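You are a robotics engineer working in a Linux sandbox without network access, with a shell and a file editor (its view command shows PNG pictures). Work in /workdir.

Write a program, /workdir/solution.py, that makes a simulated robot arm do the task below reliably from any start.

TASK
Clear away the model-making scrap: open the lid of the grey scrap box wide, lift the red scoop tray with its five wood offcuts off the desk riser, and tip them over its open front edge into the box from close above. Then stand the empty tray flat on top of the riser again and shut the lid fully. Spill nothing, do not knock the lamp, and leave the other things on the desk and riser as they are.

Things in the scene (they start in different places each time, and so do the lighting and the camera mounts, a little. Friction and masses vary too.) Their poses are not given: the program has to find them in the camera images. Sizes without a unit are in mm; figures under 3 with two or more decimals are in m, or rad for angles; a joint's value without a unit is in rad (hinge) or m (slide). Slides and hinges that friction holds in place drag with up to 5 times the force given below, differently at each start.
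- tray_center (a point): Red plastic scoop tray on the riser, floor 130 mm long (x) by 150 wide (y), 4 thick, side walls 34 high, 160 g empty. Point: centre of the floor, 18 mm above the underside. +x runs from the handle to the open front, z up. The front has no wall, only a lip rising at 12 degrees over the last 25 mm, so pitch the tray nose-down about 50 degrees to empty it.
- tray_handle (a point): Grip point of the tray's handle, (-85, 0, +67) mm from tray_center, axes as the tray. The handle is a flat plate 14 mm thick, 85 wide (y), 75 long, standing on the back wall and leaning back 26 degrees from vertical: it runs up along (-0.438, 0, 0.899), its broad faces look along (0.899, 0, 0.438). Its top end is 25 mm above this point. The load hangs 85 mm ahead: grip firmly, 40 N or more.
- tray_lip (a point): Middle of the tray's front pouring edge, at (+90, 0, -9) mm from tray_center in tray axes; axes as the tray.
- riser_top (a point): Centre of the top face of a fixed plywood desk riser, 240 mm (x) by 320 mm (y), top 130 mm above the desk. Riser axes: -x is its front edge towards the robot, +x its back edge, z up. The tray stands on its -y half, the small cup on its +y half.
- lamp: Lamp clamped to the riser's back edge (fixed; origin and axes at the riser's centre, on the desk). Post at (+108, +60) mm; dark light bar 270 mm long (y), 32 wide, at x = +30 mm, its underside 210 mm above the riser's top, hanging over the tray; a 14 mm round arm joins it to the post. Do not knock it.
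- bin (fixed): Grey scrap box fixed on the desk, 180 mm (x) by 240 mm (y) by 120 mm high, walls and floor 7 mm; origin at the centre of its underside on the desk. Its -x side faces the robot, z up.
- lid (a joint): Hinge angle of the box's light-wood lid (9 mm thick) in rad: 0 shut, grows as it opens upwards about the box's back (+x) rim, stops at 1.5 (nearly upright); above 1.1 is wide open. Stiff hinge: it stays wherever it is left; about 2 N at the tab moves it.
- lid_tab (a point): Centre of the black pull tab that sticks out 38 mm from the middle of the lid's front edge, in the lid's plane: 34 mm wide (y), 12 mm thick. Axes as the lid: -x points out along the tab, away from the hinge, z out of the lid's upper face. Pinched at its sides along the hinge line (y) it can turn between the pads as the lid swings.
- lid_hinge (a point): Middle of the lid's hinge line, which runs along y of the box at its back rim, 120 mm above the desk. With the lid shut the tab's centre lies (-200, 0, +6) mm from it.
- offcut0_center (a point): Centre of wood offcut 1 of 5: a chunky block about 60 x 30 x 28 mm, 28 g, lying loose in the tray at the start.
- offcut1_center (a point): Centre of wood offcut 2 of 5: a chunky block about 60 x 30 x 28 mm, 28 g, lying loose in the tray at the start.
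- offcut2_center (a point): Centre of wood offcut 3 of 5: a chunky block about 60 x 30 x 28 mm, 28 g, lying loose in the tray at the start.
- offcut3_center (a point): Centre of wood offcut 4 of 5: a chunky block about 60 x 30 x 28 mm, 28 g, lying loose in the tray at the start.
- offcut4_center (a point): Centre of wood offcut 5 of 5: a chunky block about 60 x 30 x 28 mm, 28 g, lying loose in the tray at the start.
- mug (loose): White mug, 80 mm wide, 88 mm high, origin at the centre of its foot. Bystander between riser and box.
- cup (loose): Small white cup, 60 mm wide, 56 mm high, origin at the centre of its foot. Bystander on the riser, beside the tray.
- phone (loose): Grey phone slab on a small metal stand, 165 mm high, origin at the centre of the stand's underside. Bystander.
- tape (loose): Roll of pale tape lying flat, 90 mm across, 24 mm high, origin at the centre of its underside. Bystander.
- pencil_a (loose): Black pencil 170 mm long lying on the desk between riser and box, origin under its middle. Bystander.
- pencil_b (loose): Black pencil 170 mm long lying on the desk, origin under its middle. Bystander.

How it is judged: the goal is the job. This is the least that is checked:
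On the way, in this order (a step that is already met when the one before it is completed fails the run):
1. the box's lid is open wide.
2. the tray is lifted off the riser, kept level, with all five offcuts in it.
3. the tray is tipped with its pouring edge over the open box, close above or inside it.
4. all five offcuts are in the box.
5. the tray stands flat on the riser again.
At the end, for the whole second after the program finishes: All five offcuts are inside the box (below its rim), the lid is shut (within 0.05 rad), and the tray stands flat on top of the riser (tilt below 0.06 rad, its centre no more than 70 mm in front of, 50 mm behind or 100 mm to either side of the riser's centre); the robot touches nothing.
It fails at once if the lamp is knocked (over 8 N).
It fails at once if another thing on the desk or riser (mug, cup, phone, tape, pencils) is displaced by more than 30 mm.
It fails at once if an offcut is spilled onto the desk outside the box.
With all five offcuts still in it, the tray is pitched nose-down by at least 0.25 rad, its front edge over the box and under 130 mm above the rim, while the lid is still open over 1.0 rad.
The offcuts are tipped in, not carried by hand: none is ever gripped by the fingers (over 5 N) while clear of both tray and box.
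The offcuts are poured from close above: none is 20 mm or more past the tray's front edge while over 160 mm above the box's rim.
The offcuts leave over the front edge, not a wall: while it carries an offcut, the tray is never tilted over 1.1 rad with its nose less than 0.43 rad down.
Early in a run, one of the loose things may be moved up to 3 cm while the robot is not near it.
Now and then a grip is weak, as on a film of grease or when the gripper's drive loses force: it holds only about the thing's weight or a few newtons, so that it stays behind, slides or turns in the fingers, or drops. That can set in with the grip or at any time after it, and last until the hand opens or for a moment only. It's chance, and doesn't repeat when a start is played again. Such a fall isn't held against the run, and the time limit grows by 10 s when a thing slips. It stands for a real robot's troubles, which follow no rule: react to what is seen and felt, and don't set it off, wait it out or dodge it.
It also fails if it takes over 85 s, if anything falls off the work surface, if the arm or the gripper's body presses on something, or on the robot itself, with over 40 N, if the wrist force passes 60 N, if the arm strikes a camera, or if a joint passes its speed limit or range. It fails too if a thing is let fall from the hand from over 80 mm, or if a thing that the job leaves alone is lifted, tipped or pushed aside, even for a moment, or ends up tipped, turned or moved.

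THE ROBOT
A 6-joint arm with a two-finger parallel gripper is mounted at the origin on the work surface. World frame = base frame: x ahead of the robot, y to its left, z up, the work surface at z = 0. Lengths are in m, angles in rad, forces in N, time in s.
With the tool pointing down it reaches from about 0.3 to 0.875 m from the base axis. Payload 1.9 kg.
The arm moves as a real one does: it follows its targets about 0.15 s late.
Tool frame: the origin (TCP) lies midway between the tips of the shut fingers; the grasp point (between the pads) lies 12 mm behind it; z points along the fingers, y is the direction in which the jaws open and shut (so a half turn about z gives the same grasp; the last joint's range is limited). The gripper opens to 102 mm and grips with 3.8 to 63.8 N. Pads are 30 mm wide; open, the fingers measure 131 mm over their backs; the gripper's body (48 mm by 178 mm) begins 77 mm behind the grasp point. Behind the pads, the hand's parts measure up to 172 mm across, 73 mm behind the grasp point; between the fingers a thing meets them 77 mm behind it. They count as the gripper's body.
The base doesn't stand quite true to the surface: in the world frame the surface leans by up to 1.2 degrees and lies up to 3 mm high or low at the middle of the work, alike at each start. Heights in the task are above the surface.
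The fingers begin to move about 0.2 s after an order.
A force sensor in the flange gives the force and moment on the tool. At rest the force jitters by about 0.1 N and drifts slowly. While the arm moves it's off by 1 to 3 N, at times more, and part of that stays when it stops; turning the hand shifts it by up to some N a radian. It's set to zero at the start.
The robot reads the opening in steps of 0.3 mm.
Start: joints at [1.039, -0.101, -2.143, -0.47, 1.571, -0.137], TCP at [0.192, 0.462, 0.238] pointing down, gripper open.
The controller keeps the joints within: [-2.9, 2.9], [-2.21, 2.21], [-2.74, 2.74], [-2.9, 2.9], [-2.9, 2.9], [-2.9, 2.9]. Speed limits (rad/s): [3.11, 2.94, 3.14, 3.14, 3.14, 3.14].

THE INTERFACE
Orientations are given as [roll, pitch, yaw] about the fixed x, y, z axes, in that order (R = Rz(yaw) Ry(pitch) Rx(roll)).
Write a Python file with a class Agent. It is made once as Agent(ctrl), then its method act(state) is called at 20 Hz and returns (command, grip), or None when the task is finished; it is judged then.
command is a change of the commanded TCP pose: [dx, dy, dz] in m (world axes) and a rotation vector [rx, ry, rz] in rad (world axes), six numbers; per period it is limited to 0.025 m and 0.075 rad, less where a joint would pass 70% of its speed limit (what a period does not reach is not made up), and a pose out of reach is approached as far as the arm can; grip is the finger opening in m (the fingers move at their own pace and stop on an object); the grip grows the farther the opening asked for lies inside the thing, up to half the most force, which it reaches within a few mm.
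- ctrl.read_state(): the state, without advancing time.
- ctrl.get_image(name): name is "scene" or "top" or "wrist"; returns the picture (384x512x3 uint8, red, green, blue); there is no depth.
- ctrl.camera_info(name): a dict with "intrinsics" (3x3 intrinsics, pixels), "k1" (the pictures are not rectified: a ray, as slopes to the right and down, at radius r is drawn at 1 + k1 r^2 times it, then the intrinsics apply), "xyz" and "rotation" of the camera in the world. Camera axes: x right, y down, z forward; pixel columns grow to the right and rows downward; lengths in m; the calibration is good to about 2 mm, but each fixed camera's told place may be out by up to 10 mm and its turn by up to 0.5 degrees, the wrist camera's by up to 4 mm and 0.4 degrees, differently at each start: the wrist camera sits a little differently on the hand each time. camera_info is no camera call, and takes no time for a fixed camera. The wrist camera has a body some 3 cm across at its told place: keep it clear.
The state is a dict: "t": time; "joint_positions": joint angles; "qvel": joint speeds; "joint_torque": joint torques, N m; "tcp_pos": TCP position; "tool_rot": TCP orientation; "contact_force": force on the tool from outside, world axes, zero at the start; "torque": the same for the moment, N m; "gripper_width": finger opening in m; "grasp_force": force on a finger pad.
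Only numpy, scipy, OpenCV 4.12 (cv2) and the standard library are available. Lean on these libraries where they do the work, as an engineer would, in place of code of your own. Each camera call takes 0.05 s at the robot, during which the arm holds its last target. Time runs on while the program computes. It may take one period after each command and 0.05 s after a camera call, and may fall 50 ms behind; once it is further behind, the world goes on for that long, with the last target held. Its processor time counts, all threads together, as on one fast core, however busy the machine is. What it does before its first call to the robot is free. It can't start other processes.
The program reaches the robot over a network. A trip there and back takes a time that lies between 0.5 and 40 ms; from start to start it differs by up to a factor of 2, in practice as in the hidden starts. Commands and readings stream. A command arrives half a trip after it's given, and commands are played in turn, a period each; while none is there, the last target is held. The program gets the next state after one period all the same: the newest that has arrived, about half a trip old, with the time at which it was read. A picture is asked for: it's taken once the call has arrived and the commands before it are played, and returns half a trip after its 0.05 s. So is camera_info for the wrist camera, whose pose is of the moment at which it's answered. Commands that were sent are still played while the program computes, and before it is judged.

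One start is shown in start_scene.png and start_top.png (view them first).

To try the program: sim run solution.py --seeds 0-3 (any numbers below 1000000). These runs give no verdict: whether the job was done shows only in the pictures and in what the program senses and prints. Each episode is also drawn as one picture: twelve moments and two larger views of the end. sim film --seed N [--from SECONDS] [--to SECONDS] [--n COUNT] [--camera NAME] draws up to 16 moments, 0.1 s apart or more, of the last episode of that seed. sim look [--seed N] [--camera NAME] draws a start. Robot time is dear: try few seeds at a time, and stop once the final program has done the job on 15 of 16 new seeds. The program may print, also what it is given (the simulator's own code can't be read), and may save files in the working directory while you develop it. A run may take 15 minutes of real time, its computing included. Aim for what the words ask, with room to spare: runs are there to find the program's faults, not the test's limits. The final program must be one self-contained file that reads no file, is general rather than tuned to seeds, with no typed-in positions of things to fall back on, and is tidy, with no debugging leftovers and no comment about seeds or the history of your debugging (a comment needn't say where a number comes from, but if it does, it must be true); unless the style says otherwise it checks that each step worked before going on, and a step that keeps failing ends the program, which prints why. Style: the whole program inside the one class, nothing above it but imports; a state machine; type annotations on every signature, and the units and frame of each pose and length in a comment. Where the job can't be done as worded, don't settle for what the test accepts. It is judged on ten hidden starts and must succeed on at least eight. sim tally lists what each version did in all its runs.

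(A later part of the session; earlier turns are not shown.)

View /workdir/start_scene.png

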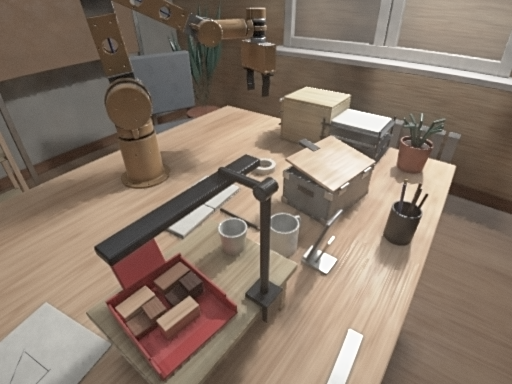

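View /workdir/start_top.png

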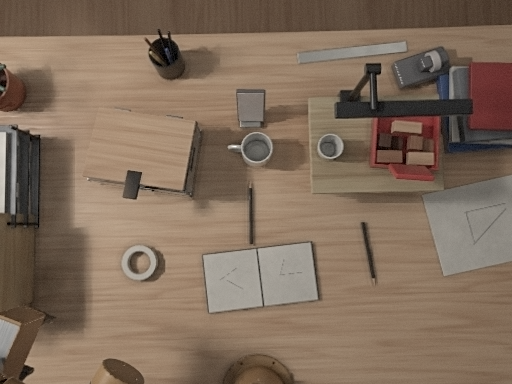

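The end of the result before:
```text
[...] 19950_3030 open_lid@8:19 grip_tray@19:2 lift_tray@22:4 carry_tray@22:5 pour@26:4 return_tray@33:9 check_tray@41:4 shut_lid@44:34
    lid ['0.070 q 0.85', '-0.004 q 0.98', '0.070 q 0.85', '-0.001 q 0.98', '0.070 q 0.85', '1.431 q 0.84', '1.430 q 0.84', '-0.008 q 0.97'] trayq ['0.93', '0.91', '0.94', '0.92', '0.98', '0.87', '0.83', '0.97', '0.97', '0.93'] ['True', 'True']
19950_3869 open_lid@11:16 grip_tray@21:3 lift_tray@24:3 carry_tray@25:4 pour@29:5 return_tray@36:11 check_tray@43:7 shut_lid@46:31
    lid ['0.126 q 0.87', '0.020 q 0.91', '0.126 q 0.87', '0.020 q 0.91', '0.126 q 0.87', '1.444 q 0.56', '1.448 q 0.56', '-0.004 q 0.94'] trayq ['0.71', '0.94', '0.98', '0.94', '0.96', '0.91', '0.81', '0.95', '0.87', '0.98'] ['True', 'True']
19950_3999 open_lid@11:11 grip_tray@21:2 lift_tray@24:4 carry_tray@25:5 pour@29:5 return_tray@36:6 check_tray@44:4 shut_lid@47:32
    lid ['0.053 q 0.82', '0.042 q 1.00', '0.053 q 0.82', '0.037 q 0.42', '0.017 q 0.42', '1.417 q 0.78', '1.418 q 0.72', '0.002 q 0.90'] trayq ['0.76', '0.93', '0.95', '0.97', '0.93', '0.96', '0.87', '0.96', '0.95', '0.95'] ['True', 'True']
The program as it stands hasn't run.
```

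```bash
cd /workdir; sim tally | tail -3; sim film --seed 1010 --from 30.4 --to 33.7 --n 16 --camera wrist; cp $(ls -t pics/*|head -1) m2.png
```

View /workdir/m2.png

```text
version 15, solution.py: 16 runs, on seeds 1000-1015; peak wrist force 35 N, highest fall 87 mm, largest shift of a thing to be left alone 0 mm
version 16, dev.py: 4 runs, on seeds 1008-1011; peak wrist force 36 N, highest fall 53 mm, largest shift of a thing to be left alone 0 mm
The program as it stands hasn't run.
picture: /workdir/pics/part_22_1010.png
```

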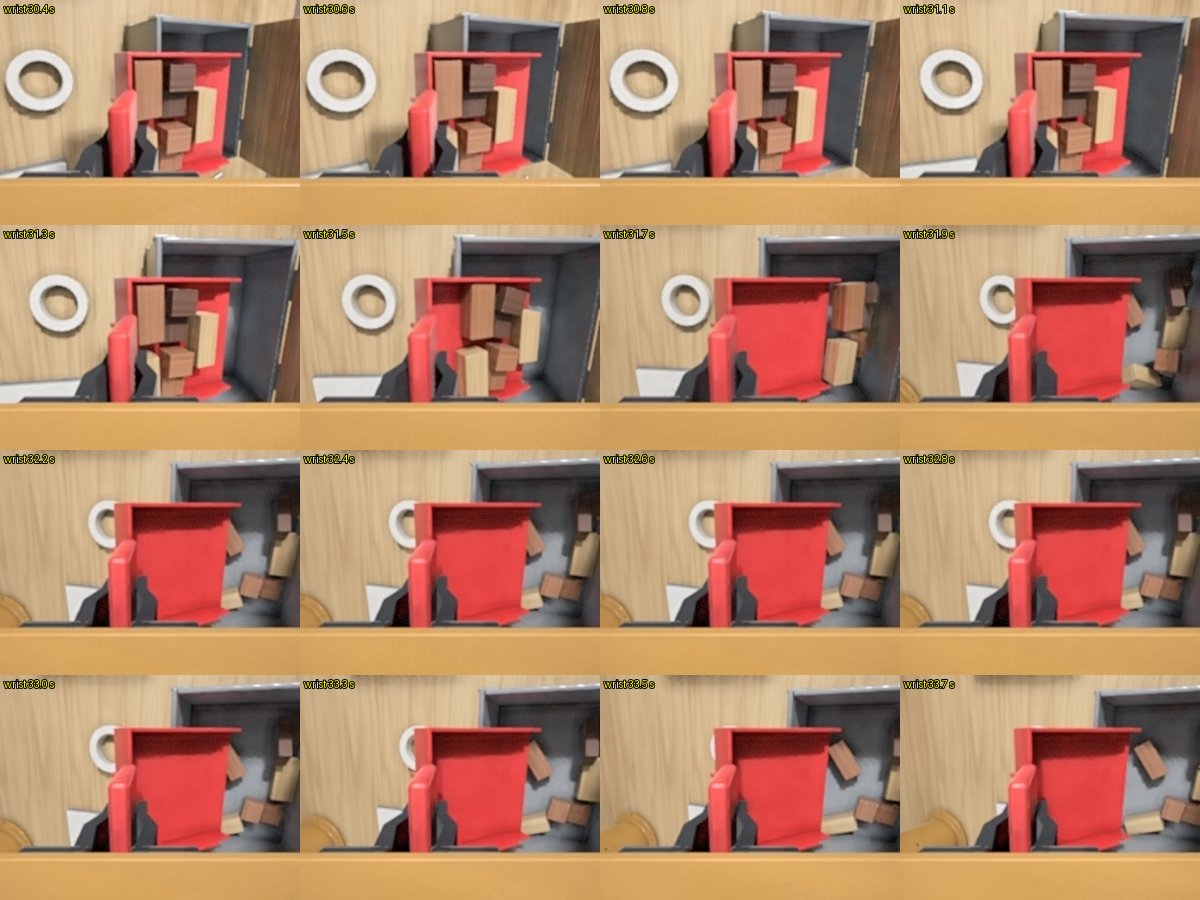

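```bash
cd /workdir; awk 'length>100' solution.py; (sim run solution.py --seeds 2000-2007; sim run solution.py --seeds 2008-2015) | sed 's/(forces.*limit)//' | tee out2.txt | grep -v drawn; sim tally | tail -1
python3 - <<'E'
import cv2,numpy as np,glob,subprocess,re
T={int(a):float(b) for a,b in re.findall(r'seed (\d+): .*?\(([\d.]+) s',open('out2.txt').read())}
o=[];p=[]
for s,t in T.items():
    im=cv2.imread(glob.glob(f'pics/film_*_{s}.png')[-1]);e=np.hstack([im[675:1000,30:520],im[750:1075,600:]]);o.append(cv2.putText(cv2.resize(e,None,fx=.8,fy=.8,interpolation=cv2.INTER_AREA),str(s),(5,30),0,.8,(255,0,0),2))
    f=subprocess.run(f'sim film --seed {s} --from {t-15} --to {t-14.5} --n 2 --camera top'.split(),capture_output=True,text=True).stdout.split()[-1];p.append(cv2.imread(f))
cv2.imwrite('m.png',np.vstack([np.hstack(o[k:k+2]) for k in range(0,16,2)]))
h=450;w=600
p=[cv2.putText(cv2.resize(i[int(h*.2):int(h*.62),int(w*.08):int(w*.92)],(960,360),interpolation=cv2.INTER_CUBIC),str(s),(5,30),0,.8,(255,0,0),2) for s,i in zip(T,p)]
for n in (0,1): cv2.imwrite(f'm{n+2}.png',np.vstack([np.hstack(p[k:k+2]) for k in range(8*n,8*n+8,2)]))
E
```

View /workdir/m.png

View /workdir/m2.png

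View /workdir/m3.png

```text
seed 2000: ran (53.75 s, 0.57 s of it while the program computed)
  peaks : {'wrist_N': 24.59, 'joint_speed': 0.5}
seed 2001: ran (56.6 s, 0.53 s of it while the program computed)
  peaks : {'wrist_N': 22.96, 'joint_speed': 0.61}
seed 2002: ran (57.29 s, 0.57 s of it while the program computed)
  peaks : {'wrist_N': 26.56, 'joint_speed': 0.53}
seed 2003: ran (58.29 s, 0.57 s of it while the program computed)
  peaks : {'wrist_N': 28.73, 'joint_speed': 0.51}
seed 2004: ran (56.79 s, 0.54 s of it while the program computed)
  peaks : {'wrist_N': 31.54, 'joint_speed': 0.58}
seed 2005: ran (54.63 s, 0.59 s of it while the program computed)
  peaks : {'wrist_N': 32.58, 'joint_speed': 0.48}
seed 2006: ran (54.18 s, 0.57 s of it while the program computed)
  peaks : {'wrist_N': 24.26, 'joint_speed': 0.48}
seed 2007: ran (57.31 s, 0.56 s of it while the program computed)
  peaks : {'wrist_N': 31.31, 'joint_speed': 0.53}
8 run
seed 2008: ran (55.63 s, 0.57 s of it while the program computed)
  peaks : {'wrist_N': 31.68, 'joint_speed': 0.56}
seed 2009: ran (56.88 s, 0.56 s of it while the program computed)
  peaks : {'wrist_N': 23.74, 'joint_speed': 0.57}
seed 2010: ran (54.09 s, 0.59 s of it while the program computed)
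  peaks : {'wrist_N': 36.48, 'joint_speed': 0.48}
seed 2011: ran (57.17 s, 0.57 s of it while the program computed)
  peaks : {'wrist_N': 30.24, 'joint_speed': 0.62}
seed 2012: ran (53.87 s, 0.56 s of it while the program computed)
  peaks : {'wrist_N': 32.87, 'joint_speed': 0.48}
seed 2013: ran (56.11 s, 0.57 s of it while the program computed)
  peaks : {'wrist_N': 26.39, 'joint_speed': 0.62}
seed 2014: ran (53.63 s, 0.54 s of it while the program computed)
  peaks : {'wrist_N': 25.68, 'joint_speed': 0.48}
seed 2015: ran (53.53 s, 0.58 s of it while the program computed)
  peaks : {'wrist_N': 23.96, 'joint_speed': 0.5}
8 run
version 17, solution.py as it stands: 16 runs, on seeds 2000-2015; peak wrist force 36 N, highest fall 76 mm, largest shift of a thing to be left alone 0 mm
```

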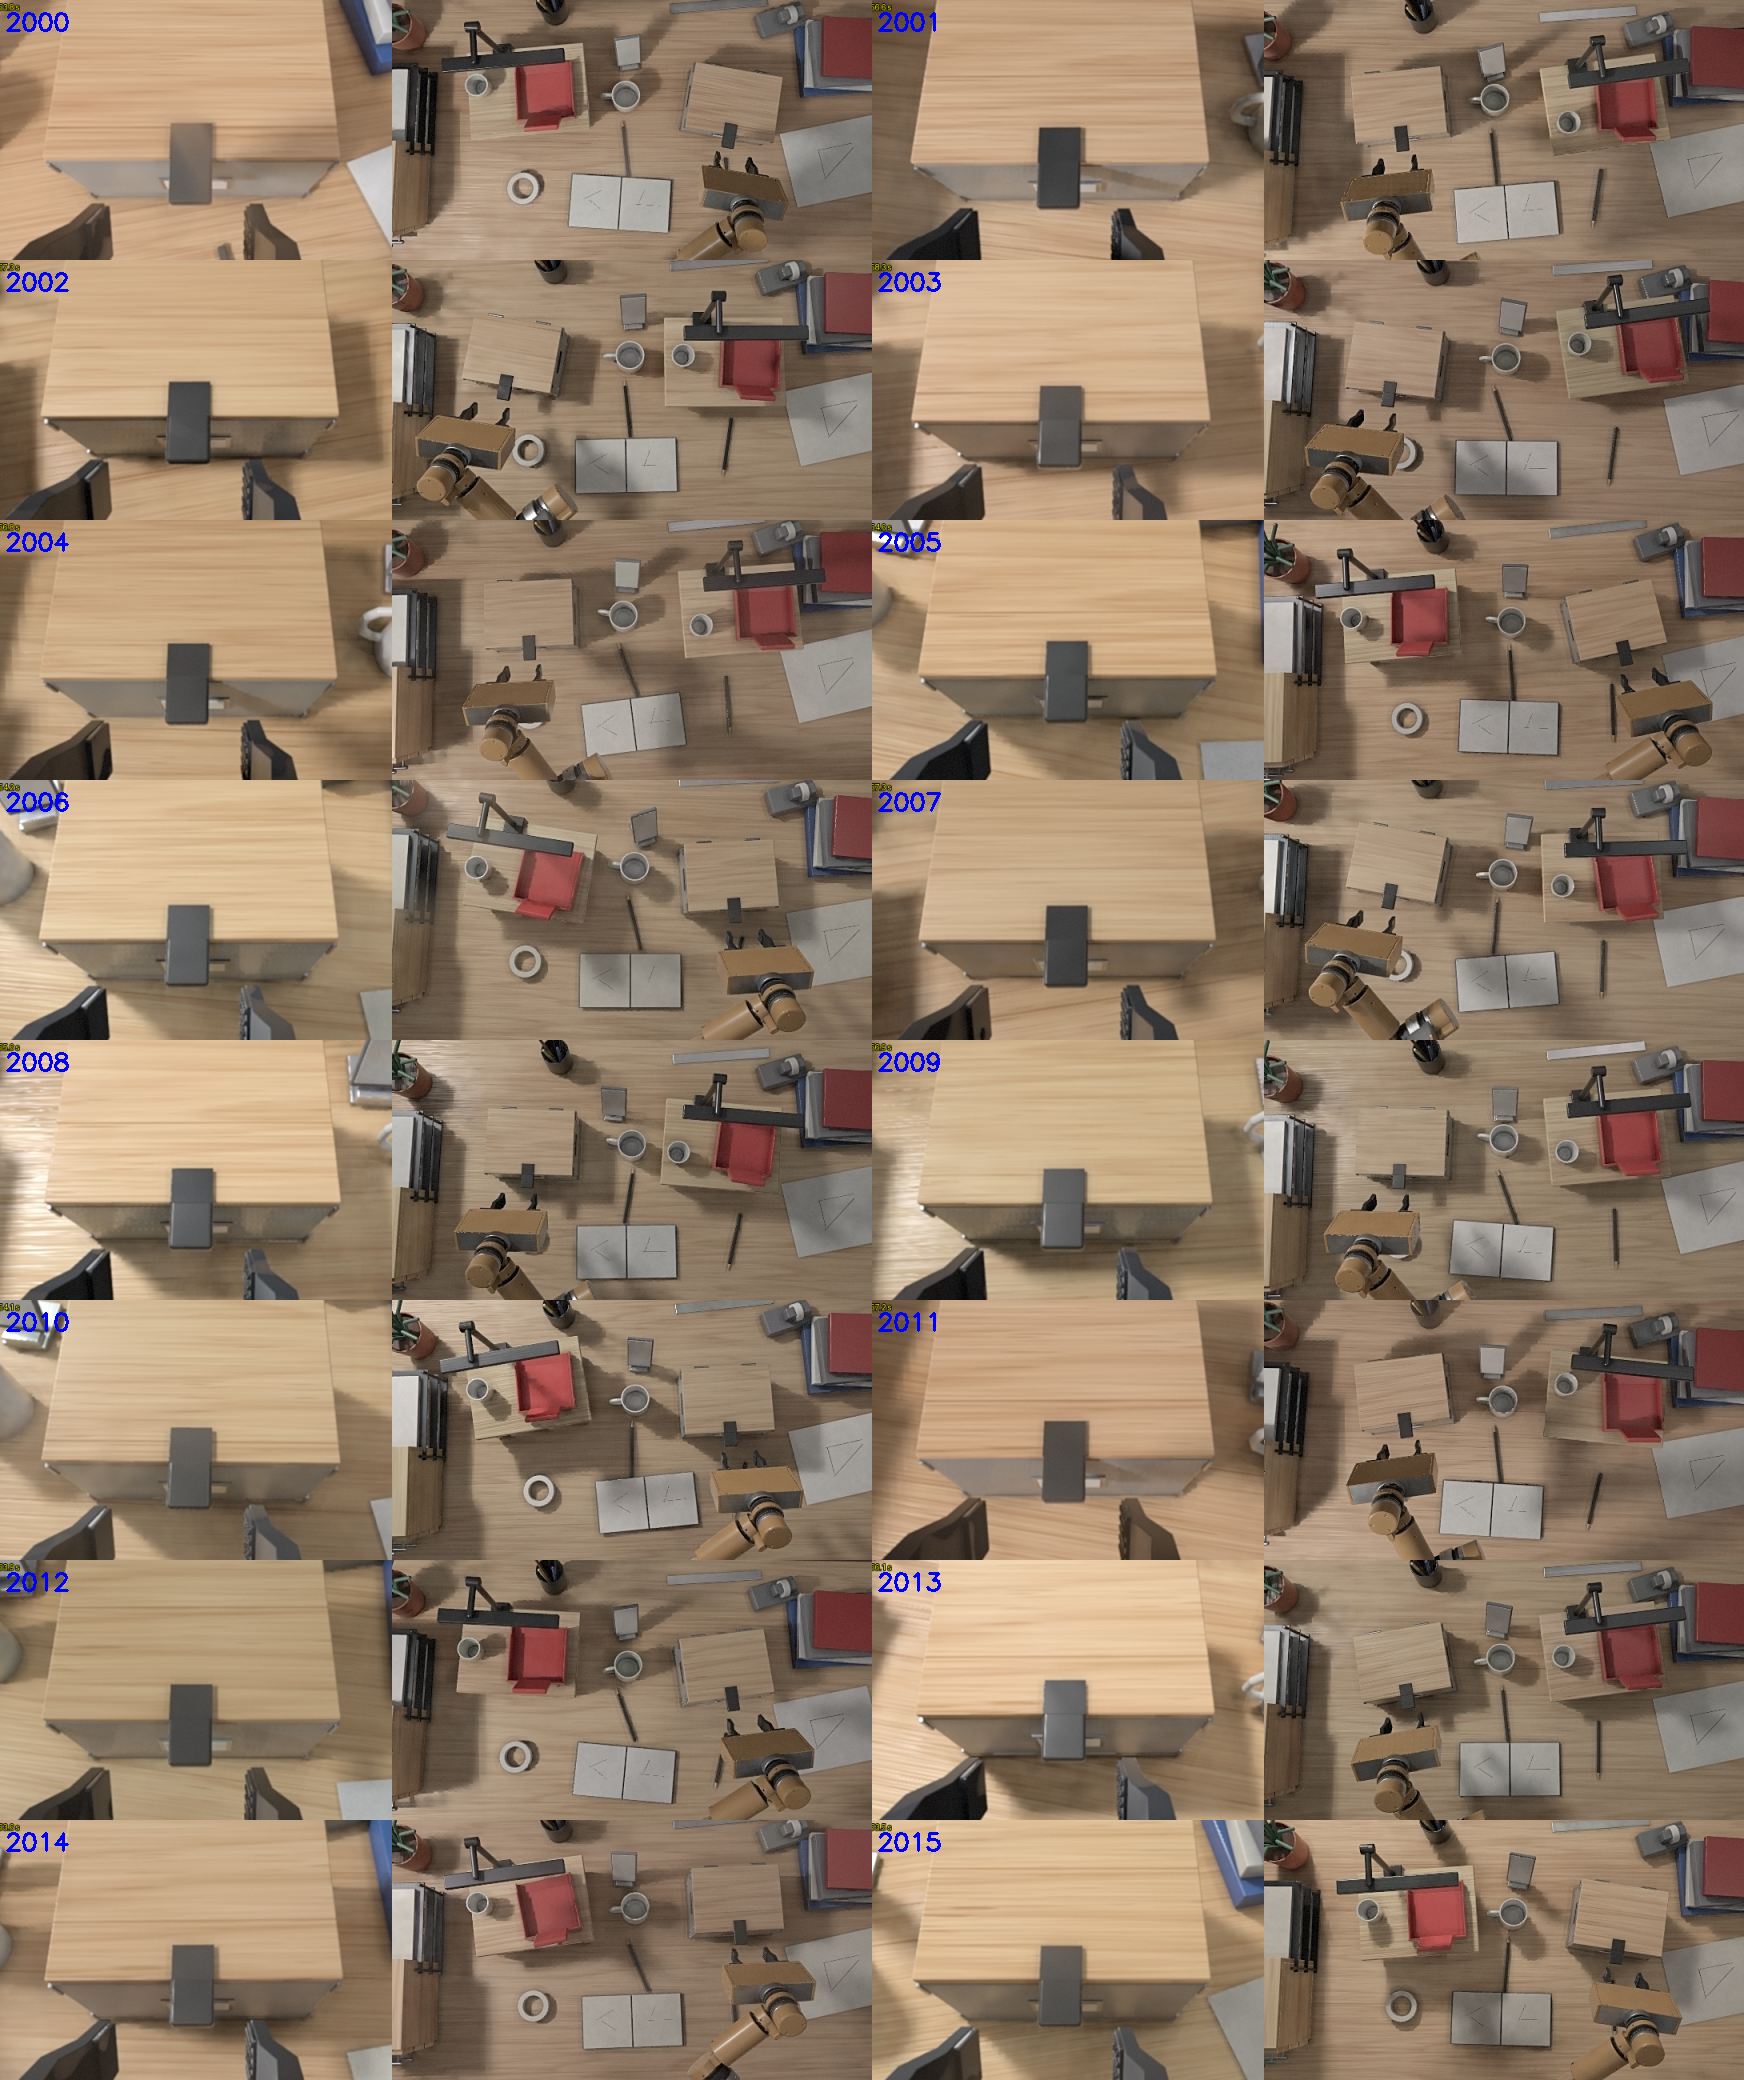

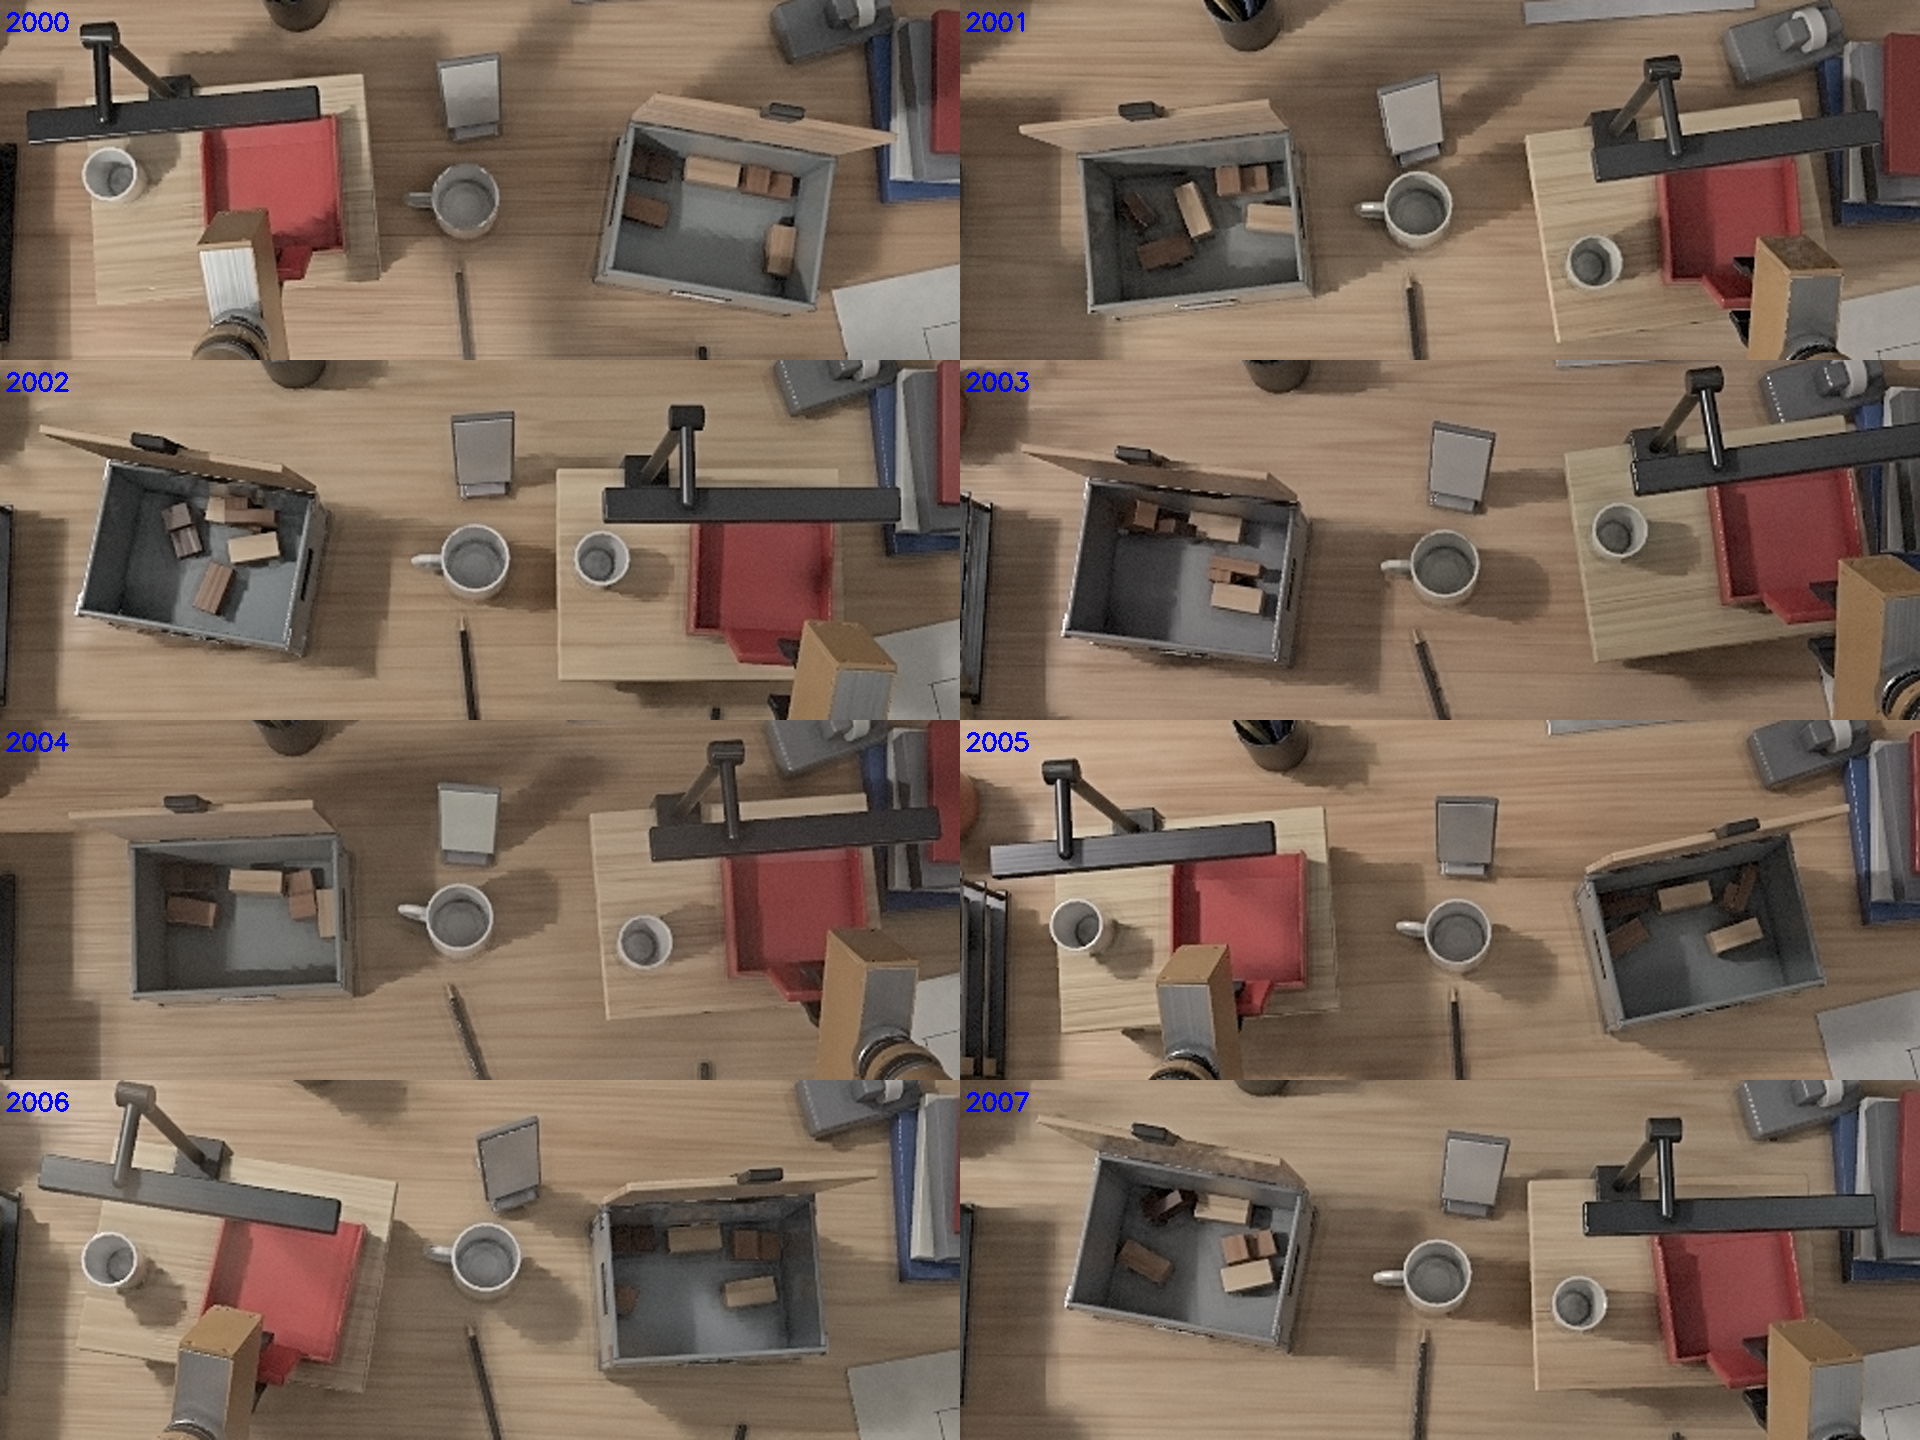

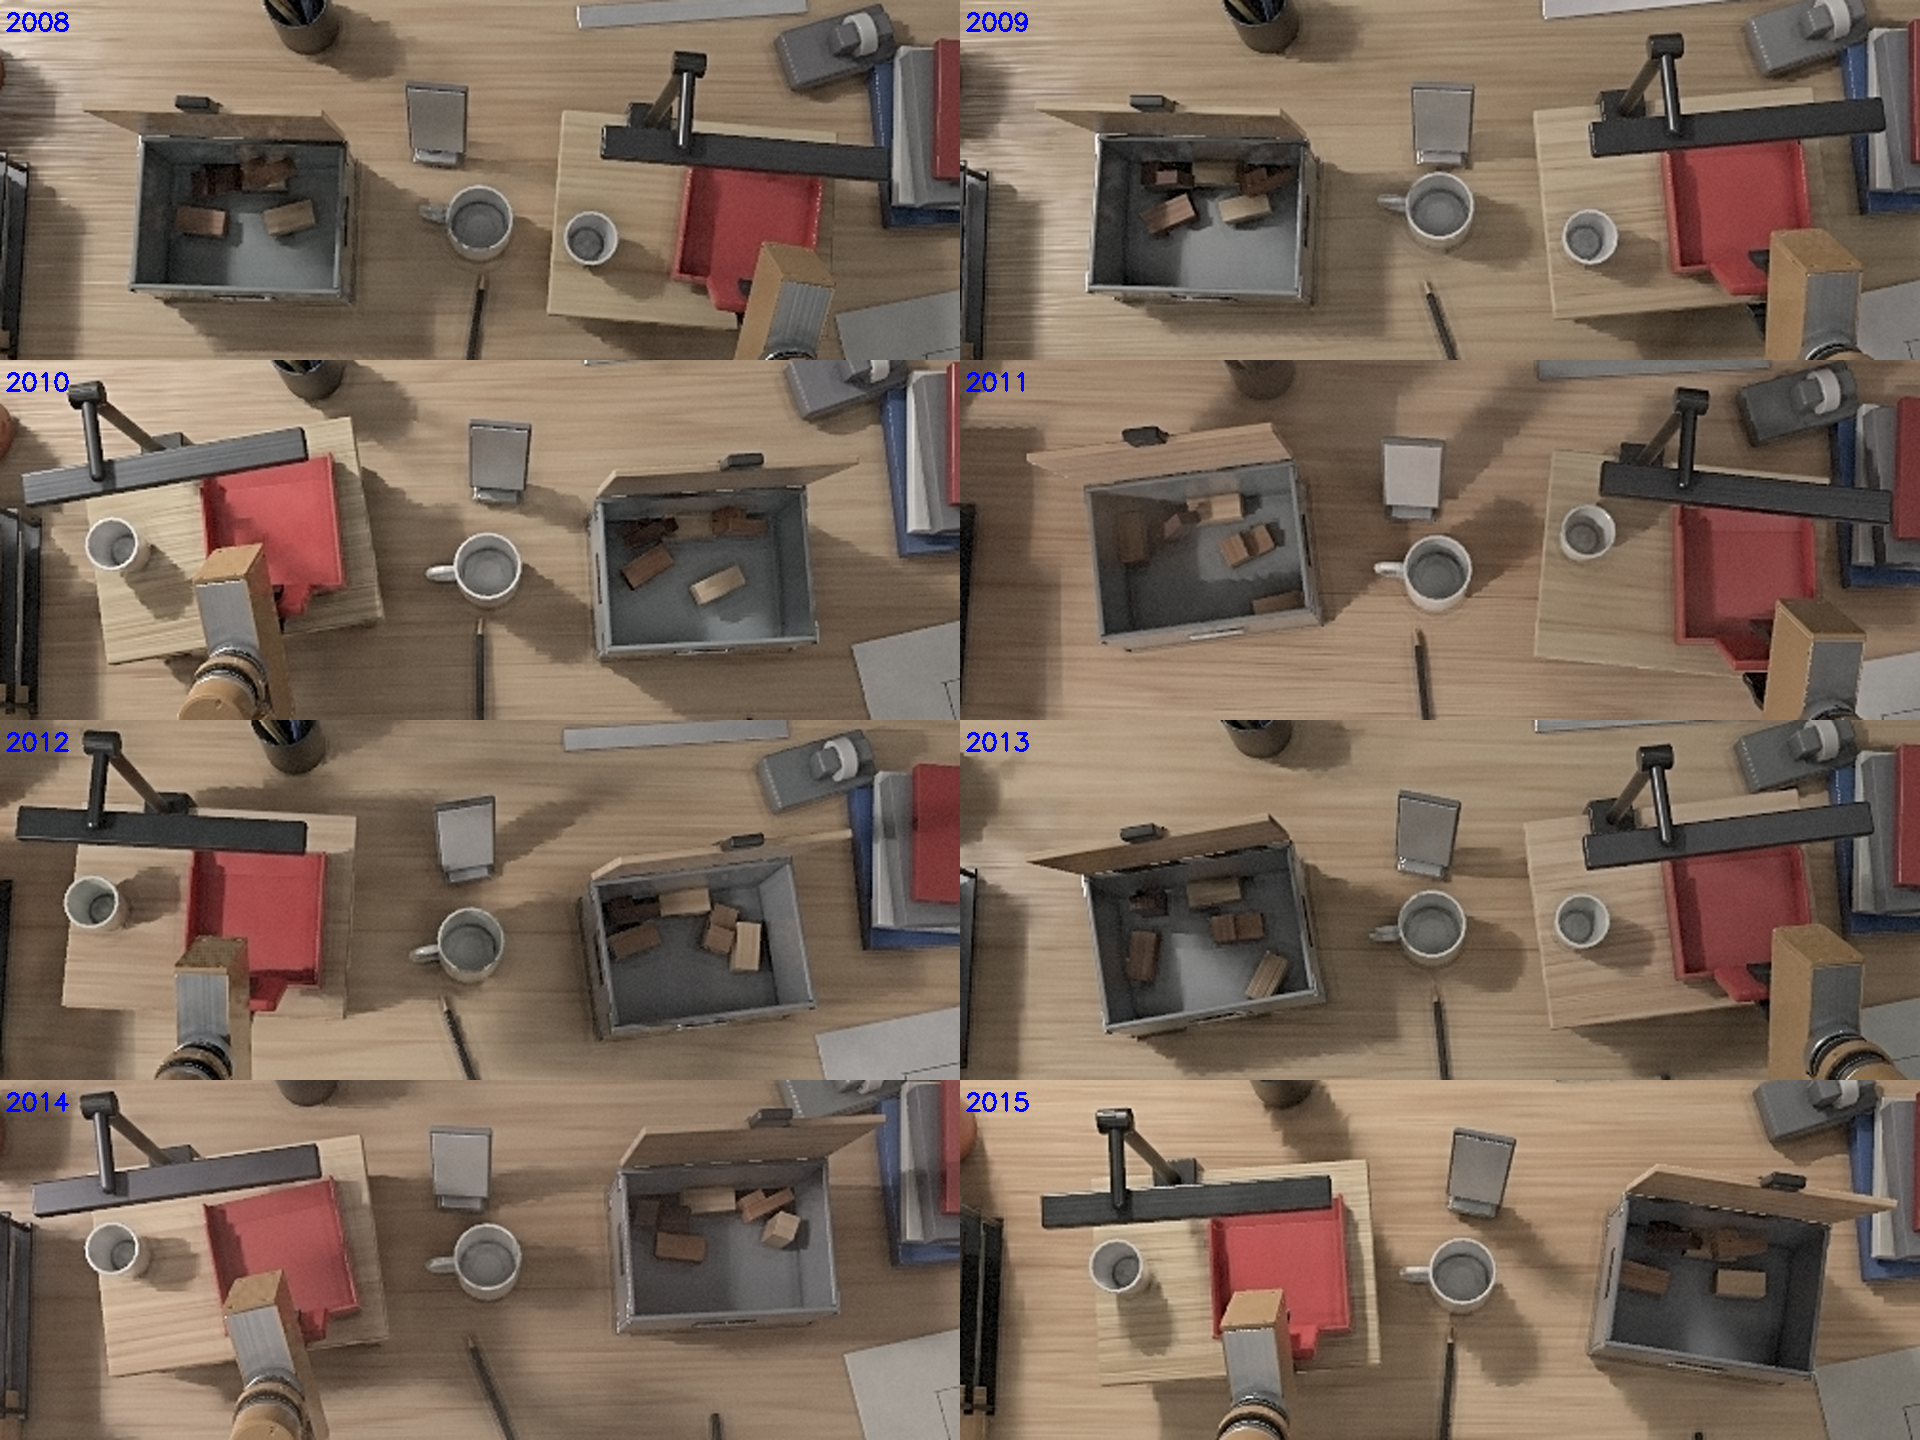

